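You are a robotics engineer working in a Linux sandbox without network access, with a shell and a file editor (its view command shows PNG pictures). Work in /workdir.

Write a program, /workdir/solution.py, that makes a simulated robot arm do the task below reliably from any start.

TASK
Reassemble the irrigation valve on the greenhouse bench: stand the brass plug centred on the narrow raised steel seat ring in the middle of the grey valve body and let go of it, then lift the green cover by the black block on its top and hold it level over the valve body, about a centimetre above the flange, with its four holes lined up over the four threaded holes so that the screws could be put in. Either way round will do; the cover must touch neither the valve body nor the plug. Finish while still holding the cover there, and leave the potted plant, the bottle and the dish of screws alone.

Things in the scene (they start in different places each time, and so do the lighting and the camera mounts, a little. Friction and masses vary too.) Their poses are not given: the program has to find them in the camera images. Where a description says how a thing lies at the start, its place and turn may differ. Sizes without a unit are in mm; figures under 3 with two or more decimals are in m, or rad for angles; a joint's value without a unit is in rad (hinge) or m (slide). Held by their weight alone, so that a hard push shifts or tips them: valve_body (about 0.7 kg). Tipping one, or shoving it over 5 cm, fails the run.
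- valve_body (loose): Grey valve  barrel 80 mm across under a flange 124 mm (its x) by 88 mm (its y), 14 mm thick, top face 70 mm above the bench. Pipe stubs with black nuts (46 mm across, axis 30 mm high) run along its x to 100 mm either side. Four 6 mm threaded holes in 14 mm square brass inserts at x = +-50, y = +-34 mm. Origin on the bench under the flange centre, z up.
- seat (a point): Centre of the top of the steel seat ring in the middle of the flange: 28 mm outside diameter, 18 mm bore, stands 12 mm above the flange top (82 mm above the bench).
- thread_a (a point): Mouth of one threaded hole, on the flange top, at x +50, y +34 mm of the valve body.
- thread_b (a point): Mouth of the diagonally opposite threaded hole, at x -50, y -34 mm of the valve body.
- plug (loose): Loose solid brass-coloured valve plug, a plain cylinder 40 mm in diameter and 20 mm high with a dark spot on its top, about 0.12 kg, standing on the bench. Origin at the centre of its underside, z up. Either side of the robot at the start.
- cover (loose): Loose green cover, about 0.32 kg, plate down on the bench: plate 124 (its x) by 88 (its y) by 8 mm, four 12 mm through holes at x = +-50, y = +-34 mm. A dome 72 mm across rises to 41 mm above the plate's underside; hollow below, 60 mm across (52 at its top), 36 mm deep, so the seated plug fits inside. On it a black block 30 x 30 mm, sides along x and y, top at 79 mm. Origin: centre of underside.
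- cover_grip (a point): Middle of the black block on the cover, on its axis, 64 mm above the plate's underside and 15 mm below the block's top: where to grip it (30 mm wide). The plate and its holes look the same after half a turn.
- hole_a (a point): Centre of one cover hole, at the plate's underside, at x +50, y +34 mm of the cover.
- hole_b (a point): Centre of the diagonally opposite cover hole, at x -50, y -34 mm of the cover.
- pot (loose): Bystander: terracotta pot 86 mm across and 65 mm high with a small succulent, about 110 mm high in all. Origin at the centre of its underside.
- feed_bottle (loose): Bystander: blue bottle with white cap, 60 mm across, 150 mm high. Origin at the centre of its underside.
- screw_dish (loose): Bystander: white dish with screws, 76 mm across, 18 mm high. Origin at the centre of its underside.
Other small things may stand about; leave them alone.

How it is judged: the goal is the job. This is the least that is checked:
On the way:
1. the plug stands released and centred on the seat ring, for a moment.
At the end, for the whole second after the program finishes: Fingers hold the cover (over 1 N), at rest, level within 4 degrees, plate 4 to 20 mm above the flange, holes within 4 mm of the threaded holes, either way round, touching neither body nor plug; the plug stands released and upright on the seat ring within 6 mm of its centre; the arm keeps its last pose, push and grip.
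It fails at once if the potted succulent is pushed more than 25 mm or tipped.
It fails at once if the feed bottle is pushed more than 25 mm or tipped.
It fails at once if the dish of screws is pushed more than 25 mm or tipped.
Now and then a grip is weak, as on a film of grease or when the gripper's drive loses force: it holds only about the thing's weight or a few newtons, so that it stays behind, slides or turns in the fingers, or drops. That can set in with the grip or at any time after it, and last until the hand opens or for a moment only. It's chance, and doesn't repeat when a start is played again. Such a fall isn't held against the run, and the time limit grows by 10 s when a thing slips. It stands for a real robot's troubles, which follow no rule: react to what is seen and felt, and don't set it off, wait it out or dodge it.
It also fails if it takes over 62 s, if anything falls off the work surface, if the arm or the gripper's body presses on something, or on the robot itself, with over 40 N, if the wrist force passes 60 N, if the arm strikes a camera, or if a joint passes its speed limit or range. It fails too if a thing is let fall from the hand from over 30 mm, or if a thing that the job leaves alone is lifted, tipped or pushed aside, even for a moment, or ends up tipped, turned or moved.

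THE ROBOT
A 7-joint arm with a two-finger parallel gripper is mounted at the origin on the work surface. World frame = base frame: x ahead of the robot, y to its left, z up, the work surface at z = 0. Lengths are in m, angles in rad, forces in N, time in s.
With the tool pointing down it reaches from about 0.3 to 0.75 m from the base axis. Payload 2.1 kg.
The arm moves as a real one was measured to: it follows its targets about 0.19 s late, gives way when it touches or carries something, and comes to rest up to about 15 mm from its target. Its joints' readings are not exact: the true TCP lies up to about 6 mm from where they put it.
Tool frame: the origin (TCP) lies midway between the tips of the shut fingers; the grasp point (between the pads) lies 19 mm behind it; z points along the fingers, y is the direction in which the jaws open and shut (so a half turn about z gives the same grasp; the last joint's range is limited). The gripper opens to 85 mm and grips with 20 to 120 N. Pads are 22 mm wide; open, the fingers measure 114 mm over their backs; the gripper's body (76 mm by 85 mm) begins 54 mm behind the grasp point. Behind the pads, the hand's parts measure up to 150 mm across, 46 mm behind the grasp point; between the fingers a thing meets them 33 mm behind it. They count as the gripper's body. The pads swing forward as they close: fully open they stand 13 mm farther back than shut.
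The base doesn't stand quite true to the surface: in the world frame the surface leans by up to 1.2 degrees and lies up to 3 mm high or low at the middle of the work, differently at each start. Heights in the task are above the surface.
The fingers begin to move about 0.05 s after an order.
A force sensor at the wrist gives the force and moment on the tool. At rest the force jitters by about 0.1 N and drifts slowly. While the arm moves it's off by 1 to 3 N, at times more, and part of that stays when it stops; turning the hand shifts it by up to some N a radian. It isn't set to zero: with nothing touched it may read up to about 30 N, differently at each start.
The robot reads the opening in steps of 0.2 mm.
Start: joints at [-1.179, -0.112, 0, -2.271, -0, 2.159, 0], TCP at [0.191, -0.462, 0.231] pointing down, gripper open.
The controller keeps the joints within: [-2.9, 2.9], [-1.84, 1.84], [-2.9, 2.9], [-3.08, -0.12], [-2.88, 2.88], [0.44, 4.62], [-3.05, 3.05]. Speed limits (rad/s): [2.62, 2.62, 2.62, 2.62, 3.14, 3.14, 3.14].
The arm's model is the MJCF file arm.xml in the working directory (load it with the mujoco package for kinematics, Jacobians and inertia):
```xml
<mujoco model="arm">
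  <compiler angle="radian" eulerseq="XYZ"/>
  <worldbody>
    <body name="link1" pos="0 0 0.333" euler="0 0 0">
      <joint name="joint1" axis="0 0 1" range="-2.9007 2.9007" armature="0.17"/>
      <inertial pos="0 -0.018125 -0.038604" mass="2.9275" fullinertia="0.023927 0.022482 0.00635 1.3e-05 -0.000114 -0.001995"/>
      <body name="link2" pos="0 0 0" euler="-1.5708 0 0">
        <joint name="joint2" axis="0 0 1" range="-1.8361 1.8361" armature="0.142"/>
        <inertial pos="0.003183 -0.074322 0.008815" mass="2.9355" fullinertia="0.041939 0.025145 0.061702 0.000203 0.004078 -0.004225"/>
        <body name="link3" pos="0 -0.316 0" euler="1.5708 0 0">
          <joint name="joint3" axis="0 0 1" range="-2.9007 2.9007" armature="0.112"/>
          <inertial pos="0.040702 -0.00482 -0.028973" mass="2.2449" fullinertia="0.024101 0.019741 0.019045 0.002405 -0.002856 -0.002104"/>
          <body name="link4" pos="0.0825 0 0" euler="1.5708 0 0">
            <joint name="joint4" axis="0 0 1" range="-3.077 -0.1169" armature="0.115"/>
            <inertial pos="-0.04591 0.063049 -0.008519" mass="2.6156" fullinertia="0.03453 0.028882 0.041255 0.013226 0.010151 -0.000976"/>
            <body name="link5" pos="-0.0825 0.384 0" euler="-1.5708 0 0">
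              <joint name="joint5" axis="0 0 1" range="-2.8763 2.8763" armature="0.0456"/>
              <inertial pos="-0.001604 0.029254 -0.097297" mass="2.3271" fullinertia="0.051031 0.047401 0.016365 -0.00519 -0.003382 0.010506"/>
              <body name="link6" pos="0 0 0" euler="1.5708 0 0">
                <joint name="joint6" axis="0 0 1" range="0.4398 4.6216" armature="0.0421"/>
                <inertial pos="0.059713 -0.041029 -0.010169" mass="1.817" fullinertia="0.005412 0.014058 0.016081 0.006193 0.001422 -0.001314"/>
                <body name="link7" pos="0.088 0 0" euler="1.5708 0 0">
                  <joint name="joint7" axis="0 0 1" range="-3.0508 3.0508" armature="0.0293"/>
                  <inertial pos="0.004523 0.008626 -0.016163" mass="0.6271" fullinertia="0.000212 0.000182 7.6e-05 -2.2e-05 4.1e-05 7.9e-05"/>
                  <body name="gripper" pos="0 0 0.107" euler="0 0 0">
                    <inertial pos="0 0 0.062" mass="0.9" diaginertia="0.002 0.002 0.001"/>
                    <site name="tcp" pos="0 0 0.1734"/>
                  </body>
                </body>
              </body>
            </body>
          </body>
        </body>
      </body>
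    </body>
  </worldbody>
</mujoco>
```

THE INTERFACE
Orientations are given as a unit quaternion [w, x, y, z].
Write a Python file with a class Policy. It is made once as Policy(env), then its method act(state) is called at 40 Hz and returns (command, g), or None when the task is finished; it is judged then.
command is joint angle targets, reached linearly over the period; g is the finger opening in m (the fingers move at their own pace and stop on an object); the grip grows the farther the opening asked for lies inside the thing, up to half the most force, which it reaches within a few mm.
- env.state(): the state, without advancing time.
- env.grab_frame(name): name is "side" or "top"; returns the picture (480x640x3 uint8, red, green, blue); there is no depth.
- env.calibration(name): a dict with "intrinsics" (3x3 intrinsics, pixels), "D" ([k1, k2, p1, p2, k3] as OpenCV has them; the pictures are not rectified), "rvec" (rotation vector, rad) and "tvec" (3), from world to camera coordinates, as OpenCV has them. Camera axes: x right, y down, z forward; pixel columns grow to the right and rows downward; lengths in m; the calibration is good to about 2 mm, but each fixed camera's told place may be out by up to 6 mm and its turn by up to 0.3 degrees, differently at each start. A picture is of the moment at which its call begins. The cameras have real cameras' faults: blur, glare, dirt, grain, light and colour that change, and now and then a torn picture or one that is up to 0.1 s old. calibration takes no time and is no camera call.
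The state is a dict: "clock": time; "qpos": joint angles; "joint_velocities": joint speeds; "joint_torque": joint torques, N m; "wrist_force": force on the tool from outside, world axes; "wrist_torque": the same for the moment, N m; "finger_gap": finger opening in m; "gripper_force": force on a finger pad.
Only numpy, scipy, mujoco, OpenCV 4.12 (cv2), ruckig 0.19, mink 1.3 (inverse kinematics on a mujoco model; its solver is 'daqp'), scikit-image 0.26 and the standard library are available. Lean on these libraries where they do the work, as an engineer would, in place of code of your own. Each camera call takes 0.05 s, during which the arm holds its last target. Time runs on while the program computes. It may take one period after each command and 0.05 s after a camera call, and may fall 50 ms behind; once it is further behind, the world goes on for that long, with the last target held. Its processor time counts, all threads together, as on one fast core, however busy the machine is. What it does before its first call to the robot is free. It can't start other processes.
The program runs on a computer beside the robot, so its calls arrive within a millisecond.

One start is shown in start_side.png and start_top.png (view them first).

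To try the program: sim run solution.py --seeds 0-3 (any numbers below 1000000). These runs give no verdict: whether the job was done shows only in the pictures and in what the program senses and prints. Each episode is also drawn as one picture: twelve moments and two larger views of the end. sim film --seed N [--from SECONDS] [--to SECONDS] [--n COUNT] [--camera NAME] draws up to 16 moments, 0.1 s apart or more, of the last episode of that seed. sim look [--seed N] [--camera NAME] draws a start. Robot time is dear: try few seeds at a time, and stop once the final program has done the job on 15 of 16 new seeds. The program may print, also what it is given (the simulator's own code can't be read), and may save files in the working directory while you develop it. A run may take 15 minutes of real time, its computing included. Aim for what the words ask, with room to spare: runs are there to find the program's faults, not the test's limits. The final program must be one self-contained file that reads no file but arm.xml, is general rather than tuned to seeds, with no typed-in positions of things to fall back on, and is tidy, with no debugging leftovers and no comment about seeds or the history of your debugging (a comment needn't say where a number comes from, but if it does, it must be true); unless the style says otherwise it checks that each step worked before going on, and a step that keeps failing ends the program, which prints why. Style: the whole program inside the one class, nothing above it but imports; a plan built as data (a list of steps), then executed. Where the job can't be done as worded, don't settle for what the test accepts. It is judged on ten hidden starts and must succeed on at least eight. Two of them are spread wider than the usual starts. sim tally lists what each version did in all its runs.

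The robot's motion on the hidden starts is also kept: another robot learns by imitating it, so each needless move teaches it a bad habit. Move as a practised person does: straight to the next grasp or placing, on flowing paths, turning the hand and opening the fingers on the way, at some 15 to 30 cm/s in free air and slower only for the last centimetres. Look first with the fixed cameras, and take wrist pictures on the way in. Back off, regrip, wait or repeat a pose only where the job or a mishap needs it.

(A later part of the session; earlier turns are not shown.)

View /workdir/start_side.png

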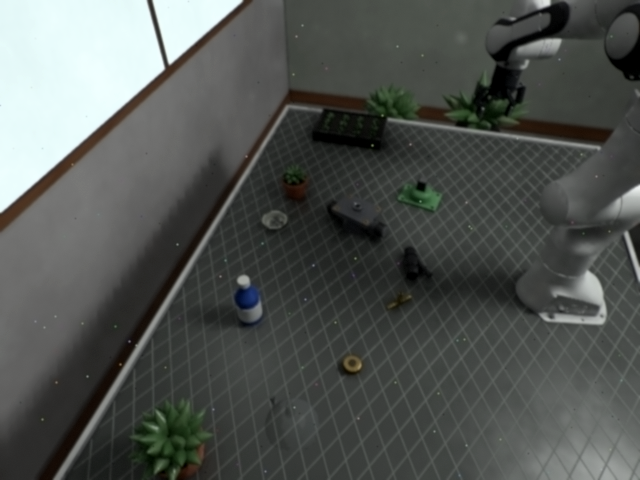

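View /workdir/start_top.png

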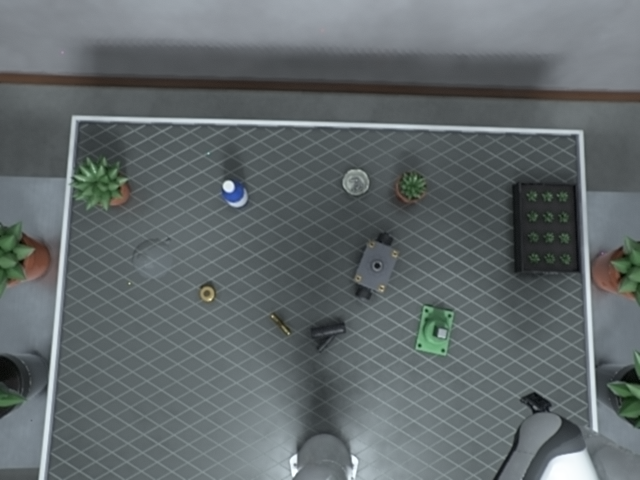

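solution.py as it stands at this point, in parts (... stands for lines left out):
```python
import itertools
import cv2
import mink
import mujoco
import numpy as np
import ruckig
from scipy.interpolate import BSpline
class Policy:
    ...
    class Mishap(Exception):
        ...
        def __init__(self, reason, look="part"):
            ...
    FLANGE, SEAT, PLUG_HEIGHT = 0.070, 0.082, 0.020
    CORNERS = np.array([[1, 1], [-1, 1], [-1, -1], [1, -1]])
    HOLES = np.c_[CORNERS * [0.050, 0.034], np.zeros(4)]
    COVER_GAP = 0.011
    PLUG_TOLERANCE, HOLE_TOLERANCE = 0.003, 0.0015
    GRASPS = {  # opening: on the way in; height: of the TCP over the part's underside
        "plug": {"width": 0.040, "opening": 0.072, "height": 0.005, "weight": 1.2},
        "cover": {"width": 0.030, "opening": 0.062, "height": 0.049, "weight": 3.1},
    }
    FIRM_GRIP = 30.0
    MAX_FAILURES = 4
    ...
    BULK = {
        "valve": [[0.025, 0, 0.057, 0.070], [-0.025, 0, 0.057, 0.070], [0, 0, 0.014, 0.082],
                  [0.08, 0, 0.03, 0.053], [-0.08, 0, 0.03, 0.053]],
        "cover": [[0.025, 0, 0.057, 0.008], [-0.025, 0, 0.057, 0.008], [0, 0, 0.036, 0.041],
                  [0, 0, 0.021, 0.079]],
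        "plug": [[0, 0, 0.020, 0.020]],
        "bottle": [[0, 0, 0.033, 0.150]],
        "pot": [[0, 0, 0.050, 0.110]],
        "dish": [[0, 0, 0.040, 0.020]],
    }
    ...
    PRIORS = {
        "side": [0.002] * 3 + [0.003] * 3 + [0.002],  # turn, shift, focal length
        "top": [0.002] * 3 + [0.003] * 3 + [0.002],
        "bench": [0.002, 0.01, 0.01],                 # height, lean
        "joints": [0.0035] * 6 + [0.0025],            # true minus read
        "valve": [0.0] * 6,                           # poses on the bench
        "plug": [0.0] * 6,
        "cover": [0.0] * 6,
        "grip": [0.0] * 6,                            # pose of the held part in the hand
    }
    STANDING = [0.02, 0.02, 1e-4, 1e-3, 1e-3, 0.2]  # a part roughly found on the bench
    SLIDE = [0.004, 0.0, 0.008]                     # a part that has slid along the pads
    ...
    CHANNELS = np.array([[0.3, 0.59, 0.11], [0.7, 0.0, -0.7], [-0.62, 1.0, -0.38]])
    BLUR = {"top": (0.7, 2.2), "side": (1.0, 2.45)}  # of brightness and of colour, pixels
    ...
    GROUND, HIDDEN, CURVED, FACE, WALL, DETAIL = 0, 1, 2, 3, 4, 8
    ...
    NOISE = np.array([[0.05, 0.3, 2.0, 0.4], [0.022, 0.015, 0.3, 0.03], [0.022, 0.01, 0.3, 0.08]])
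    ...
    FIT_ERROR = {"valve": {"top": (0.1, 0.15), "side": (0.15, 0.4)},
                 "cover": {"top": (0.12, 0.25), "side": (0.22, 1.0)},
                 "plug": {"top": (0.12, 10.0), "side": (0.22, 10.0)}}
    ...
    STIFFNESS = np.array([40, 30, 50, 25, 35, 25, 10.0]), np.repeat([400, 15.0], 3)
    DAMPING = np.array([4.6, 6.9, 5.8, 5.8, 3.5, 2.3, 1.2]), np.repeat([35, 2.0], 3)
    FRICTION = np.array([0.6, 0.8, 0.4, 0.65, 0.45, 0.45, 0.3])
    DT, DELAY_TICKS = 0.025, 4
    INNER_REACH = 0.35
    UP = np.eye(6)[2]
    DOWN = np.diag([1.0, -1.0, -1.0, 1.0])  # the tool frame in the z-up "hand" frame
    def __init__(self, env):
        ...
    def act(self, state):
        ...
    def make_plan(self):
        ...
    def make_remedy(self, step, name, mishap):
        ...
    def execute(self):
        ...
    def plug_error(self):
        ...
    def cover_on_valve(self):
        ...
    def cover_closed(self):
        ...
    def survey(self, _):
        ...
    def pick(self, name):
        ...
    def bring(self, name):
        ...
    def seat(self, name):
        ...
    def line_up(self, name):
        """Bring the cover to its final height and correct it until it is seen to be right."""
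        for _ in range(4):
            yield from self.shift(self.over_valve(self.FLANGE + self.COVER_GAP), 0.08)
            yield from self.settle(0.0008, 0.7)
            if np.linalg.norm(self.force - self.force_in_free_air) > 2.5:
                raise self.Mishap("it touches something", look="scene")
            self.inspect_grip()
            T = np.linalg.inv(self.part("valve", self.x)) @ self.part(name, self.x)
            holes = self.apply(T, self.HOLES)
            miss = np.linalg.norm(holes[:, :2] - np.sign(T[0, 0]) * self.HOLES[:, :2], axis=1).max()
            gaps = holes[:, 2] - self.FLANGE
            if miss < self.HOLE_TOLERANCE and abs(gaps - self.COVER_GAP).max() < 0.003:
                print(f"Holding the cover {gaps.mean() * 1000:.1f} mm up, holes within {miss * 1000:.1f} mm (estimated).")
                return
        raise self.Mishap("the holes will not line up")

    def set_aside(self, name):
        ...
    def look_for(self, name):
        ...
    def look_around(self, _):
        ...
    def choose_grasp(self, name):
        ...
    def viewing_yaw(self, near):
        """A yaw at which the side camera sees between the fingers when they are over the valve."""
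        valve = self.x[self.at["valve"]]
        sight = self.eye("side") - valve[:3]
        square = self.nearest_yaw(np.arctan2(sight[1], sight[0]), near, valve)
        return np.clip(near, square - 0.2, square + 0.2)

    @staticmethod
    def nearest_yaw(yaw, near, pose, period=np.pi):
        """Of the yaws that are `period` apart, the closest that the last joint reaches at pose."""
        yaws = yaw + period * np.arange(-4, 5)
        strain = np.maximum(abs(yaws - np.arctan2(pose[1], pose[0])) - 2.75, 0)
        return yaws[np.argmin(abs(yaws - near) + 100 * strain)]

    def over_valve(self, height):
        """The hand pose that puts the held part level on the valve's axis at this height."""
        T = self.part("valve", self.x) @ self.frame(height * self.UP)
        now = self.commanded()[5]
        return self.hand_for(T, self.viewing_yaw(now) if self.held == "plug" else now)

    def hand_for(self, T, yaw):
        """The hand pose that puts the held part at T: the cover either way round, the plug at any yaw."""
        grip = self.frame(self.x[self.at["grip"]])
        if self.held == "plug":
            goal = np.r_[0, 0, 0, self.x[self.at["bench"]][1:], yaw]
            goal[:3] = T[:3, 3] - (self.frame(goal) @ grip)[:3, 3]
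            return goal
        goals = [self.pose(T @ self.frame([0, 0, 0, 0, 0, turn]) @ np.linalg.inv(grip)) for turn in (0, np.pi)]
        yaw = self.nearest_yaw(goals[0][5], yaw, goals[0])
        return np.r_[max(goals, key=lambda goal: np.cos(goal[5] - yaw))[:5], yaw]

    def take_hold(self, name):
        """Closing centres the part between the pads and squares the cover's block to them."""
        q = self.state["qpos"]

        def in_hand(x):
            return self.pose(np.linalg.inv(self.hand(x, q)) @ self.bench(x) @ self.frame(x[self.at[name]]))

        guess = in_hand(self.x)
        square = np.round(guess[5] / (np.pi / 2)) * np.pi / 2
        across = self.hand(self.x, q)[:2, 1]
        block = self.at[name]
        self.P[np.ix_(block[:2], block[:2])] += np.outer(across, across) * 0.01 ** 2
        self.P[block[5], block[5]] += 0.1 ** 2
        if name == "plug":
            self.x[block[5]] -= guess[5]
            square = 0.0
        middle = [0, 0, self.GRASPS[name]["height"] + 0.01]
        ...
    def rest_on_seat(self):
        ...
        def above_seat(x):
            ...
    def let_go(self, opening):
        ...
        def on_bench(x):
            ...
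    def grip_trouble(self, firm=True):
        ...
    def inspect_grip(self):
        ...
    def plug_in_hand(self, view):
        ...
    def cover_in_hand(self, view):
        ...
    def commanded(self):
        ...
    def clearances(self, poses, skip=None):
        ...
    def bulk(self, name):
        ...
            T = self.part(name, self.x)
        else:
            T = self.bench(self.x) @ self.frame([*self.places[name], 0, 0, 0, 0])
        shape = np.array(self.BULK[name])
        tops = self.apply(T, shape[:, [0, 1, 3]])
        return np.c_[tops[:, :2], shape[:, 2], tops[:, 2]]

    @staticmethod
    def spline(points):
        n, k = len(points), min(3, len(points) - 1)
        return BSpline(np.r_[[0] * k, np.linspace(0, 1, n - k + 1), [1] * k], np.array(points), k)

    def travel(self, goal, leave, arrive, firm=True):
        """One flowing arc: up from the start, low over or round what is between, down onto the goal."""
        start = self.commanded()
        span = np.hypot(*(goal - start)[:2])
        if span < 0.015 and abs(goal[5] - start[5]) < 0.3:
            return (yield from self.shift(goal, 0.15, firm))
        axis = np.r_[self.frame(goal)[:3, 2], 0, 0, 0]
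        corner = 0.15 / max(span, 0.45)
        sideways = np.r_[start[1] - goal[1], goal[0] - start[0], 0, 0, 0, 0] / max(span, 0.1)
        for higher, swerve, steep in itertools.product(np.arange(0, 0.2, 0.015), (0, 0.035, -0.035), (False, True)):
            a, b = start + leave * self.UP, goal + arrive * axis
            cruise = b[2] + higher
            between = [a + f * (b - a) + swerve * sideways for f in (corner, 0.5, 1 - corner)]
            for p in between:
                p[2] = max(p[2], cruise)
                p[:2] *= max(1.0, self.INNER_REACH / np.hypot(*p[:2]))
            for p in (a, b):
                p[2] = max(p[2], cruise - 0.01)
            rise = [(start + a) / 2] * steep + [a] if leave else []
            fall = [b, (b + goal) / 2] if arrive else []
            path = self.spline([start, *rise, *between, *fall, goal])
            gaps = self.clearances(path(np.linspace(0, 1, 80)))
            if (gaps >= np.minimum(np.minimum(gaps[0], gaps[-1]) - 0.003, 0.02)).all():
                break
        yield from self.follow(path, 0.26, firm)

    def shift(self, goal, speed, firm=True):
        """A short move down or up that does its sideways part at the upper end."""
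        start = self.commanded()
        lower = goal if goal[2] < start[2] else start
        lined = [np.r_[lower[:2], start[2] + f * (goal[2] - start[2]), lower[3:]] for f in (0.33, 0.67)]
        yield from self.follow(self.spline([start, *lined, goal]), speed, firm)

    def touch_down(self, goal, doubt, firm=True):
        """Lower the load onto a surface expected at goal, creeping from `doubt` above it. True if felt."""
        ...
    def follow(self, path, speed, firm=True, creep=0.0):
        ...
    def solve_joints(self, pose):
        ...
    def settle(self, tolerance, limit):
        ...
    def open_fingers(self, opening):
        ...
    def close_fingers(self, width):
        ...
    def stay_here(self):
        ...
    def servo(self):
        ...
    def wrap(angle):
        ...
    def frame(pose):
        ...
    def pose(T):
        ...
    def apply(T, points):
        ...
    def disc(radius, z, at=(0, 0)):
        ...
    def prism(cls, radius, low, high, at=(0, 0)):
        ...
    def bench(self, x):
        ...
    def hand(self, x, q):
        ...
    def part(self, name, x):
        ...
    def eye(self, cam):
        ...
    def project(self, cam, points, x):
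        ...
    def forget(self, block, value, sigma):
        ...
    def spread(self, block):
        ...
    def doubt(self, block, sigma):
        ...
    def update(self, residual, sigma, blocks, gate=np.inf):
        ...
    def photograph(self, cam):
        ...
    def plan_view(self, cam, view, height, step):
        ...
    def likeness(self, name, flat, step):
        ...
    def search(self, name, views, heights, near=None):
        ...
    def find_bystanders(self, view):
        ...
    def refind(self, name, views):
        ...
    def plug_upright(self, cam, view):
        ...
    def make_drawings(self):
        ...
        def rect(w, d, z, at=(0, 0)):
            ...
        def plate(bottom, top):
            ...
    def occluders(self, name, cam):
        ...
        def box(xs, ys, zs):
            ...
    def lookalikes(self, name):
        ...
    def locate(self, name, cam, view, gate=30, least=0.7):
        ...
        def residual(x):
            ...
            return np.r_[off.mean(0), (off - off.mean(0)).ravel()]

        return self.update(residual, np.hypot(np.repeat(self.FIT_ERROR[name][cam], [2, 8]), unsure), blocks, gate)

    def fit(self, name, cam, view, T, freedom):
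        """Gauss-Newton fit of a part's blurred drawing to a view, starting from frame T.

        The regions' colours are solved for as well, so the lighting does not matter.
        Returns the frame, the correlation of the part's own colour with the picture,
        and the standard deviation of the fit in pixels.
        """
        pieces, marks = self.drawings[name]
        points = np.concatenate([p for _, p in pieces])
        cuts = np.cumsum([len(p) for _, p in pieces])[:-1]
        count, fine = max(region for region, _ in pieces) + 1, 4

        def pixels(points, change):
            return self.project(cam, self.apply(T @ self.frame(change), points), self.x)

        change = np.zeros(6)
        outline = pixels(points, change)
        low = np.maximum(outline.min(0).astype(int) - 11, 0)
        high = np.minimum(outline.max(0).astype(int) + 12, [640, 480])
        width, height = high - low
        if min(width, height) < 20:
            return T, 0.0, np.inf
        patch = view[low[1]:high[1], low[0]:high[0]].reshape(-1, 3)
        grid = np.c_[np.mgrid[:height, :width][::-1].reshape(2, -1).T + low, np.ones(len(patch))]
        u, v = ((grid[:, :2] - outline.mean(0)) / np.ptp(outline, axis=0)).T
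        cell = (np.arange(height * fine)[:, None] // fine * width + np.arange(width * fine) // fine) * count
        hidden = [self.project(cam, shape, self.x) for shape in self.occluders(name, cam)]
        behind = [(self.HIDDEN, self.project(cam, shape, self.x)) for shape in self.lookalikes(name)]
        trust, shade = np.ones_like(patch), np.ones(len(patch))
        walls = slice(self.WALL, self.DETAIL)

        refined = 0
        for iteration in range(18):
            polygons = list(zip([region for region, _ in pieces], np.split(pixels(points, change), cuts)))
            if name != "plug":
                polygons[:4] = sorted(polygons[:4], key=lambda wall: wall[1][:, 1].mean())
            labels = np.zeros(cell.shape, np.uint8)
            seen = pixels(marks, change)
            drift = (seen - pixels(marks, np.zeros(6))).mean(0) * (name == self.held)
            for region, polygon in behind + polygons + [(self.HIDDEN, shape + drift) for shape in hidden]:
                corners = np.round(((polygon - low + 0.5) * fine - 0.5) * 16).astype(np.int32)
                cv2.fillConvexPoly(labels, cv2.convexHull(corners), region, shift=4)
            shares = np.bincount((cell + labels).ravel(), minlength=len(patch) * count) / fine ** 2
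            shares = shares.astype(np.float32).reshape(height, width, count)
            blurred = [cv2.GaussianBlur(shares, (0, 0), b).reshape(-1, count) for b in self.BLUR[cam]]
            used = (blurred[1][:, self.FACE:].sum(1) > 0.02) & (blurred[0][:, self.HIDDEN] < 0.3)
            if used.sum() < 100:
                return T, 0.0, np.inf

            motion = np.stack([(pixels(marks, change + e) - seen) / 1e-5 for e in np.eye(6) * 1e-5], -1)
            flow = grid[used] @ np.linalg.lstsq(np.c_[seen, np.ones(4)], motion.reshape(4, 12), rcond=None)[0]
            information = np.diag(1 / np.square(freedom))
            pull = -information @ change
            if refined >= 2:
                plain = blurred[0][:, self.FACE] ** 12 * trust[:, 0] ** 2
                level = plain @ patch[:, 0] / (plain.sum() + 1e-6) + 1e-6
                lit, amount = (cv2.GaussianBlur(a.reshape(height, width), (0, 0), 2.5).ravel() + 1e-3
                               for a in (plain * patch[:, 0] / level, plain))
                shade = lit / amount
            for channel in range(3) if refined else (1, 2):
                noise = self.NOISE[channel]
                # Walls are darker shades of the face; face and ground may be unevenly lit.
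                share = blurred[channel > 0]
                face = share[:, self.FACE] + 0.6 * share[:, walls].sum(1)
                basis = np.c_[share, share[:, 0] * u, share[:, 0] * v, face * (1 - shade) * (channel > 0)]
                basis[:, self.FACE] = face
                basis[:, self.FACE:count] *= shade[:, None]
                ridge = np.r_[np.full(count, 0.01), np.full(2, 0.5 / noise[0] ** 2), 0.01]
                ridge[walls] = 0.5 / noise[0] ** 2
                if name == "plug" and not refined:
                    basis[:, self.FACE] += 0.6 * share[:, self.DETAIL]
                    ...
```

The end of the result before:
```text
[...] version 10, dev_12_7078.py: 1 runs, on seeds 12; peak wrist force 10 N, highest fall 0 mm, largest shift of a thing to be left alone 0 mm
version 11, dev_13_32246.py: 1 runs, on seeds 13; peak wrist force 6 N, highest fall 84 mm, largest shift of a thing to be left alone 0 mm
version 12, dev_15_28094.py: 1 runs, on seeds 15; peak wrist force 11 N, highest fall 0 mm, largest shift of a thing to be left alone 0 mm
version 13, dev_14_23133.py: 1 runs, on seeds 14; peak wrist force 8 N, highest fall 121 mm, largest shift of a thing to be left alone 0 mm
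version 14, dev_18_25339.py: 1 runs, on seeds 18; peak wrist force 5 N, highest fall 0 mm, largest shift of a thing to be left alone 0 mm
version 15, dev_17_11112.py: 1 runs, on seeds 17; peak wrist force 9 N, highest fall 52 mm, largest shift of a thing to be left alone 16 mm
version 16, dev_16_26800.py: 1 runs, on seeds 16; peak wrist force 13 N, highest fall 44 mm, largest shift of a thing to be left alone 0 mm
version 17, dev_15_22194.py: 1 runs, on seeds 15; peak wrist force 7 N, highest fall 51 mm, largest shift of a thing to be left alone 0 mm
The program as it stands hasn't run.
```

```bash
cd /workdir && cp solution.py sol_before_tidy.py && python - <<'E'
s=open('solution.py').read()
def rep(a,b):
    global s
    assert s.count(a)==1,a
    s=s.replace(a,b)
rep('''                print(f"Holding the cover {gaps.mean() * 1000:.1f} mm up, holes within {miss * 1000:.1f} mm (estimated).")
''','''                print(f"Done. Estimated: plug {self.plug_error() * 1000:.1f} mm off centre, "
                      f"cover {gaps.mean() * 1000:.1f} mm up, holes within {miss * 1000:.1f} mm.")
''')
rep('''        The regions' colours are solved for as well, so the lighting does not matter.
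''','''        The regions' colours are solved for as well, so the lighting does not matter. The fit
        closes in on colour alone, then adds brightness, then allows for shadows and outliers.
''')
rep('''        count, fine = max(region for region, _ in pieces) + 1, 4
''','''        count = max(region for region, _ in pieces) + 1
''')
rep('''        cell = (np.arange(height * fine)[:, None] // fine * width + np.arange(width * fine) // fine) * count
''','')
rep('''        walls = slice(self.WALL, self.DETAIL)

''','''
''')
rep('''            labels = np.zeros(cell.shape, np.uint8)
''','')
rep('''            for region, polygon in behind + polygons + [(self.HIDDEN, shape + drift) for shape in hidden]:
                corners = np.round(((polygon - low + 0.5) * fine - 0.5) * 16).astype(np.int32)
                cv2.fillConvexPoly(labels, cv2.convexHull(corners), region, shift=4)
            shares = np.bincount((cell + labels).ravel(), minlength=len(patch) * count) / fine ** 2
            shares = shares.astype(np.float32).reshape(height, width, count)
''','''            shares = self.draw(behind + polygons + [(self.HIDDEN, h + drift) for h in hidden], low, high, count)
''')
rep('''                plain = blurred[0][:, self.FACE] ** 12 * trust[:, 0] ** 2
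                level = plain @ patch[:, 0] / (plain.sum() + 1e-6) + 1e-6
                lit, amount = (cv2.GaussianBlur(a.reshape(height, width), (0, 0), 2.5).ravel() + 1e-3
                               for a in (plain * patch[:, 0] / level, plain))
                shade = lit / amount
''','''                shade = self.shading(patch[:, 0], blurred[0][:, self.FACE] ** 12 * trust[:, 0] ** 2, width)
''')
rep('''                noise = self.NOISE[channel]
                # Walls are darker shades of the face; face and ground may be unevenly lit.
                share = blurred[channel > 0]
                face = share[:, self.FACE] + 0.6 * share[:, walls].sum(1)
                basis = np.c_[share, share[:, 0] * u, share[:, 0] * v, face * (1 - shade) * (channel > 0)]
                basis[:, self.FACE] = face
                basis[:, self.FACE:count] *= shade[:, None]
                ridge = np.r_[np.full(count, 0.01), np.full(2, 0.5 / noise[0] ** 2), 0.01]
                ridge[walls] = 0.5 / noise[0] ** 2
                if name == "plug" and not refined:
''','''                noise, share = self.NOISE[channel], blurred[channel > 0]
                basis, ridge = self.colour_model(channel, share, shade, slopes)
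                if name == "plug" and not refined:
''')
rep('''        u, v = ((grid[:, :2] - outline.mean(0)) / np.ptp(outline, axis=0)).T
''','''        slopes = (grid[:, :2] - outline.mean(0)) / np.ptp(outline, axis=0)
''')
s+='''
    @staticmethod
    def draw(polygons, low, high, count, fine=4):
        """The share of each region in each pixel of a window, with the polygons painted in order."""
        width, height = high - low
        labels = np.zeros((height * fine, width * fine), np.uint8)
        for region, polygon in polygons:
            corners = np.round(((polygon - low + 0.5) * fine - 0.5) * 16).astype(np.int32)
            cv2.fillConvexPoly(labels, cv2.convexHull(corners), region, shift=4)
        cell = np.add.outer(np.arange(height * fine) // fine * width * count, np.arange(width * fine) // fine * count)
        shares = np.bincount((cell + labels).ravel(), minlength=height * width * count) / fine ** 2
        return shares.astype(np.float32).reshape(height, width, count)

    @staticmethod
    def shading(brightness, plain, width):
        """Relative light on a part, spread out from the pixels that show its plain face."""
        level = plain @ brightness / (plain.sum() + 1e-6) + 1e-6
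        lit, amount = (cv2.GaussianBlur(a.reshape(-1, width), (0, 0), 2.5).ravel() + 1e-3
                       for a in (plain * brightness / level, plain))
        return lit / amount

    def colour_model(self, channel, share, shade, slopes):
        """A linear basis for one channel, and its ridge weights.

        Walls are darker shades of the face; face and ground may be unevenly lit.
        """
        count, walls, stiff = share.shape[1], slice(self.WALL, self.DETAIL), 0.5 / self.NOISE[channel, 0] ** 2
        face = share[:, self.FACE] + 0.6 * share[:, walls].sum(1)
        basis = np.c_[share, share[:, [self.GROUND]] * slopes, face * (1 - shade) * (channel > 0)]
        basis[:, self.FACE] = face
        basis[:, self.FACE:count] *= shade[:, None]
        ridge = np.r_[np.full(count, 0.01), stiff, stiff, 0.01]
        ridge[walls] = stiff
        return basis, ridge
'''
open('solution.py','w').write(s)
E
awk 'length>120{print FILENAME": "FNR}' solution.py; cat off.py; sed -n 743,753p solution.py
```

```text
from common import *; import time,importlib,solution
np.set_printoptions(precision=2,suppress=True,linewidth=200)
class Env:
    def __init__(s,d): s.d=d; s.i=0
    def calibration(s,n): return s.d['cal'][n]
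    def state(s): return s.d['state']
    def grab_frame(s,n): s.i+=1; return s.d['fr'][n][s.i%3]
class P(solution.Policy):
    def locate(s,n,c,v,*a,**k):
        r=super().locate(n,c,v,*a,**k); s.rec.append((getattr(s,'match',0),getattr(s,'chi',0))); return r
if __name__=='__main__':
  R=[];ims=[]
  for k in range(32):
    d=load(k); p=P(Env(d)); p.rec=[]; t=time.process_time(); list(p.survey(0)); r=np.array(p.rec); R.append(r)
    print(k,r[:,0],r[:,1],'%.2f'%(time.process_time()-t))
    im=d['fr']['top'][0].copy()
    for n in p.places:
        for x,y,r,z in p.bulk(n):
            u=p.project('top',np.array([[x,y,z*.7]]),p.x)[0].astype(int); cv2.circle(im,tuple(u),int(r*380),(255,0,0))
    ims.append(im[130:330,170:470])
  print(np.mean(R,0).T,np.median(R,0).T)
  save('m.png',np.vstack([np.hstack(ims[i:i+4]) for i in range(0,32,4)]))
                yield yaw, cv2.filter2D(green, -1, inner / inner.sum() - outer / outer.sum())
        else:
            brass = np.clip(flat[..., 1] / (flat[..., 0] + 0.2), 0, 0.3)
            r = np.hypot(*np.mgrid[-11:12, -11:12]).astype(np.float32) * step
            disc, spot = (np.clip((radius - r) / step + 0.5, 0, 1) for radius in (0.02, 0.009))
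            strength = np.minimum(cv2.filter2D(brass, -1, disc / disc.sum()) / 0.15, 1)
            shape = sum(cv2.matchTemplate(np.pad(image, 11), template, cv2.TM_CCOEFF_NORMED)
                        for image, template in ((brass, disc), (flat[..., 0], disc - spot)))
            yield 0.0, shape * strength

    def search(self, name, views, heights, near=None):
```

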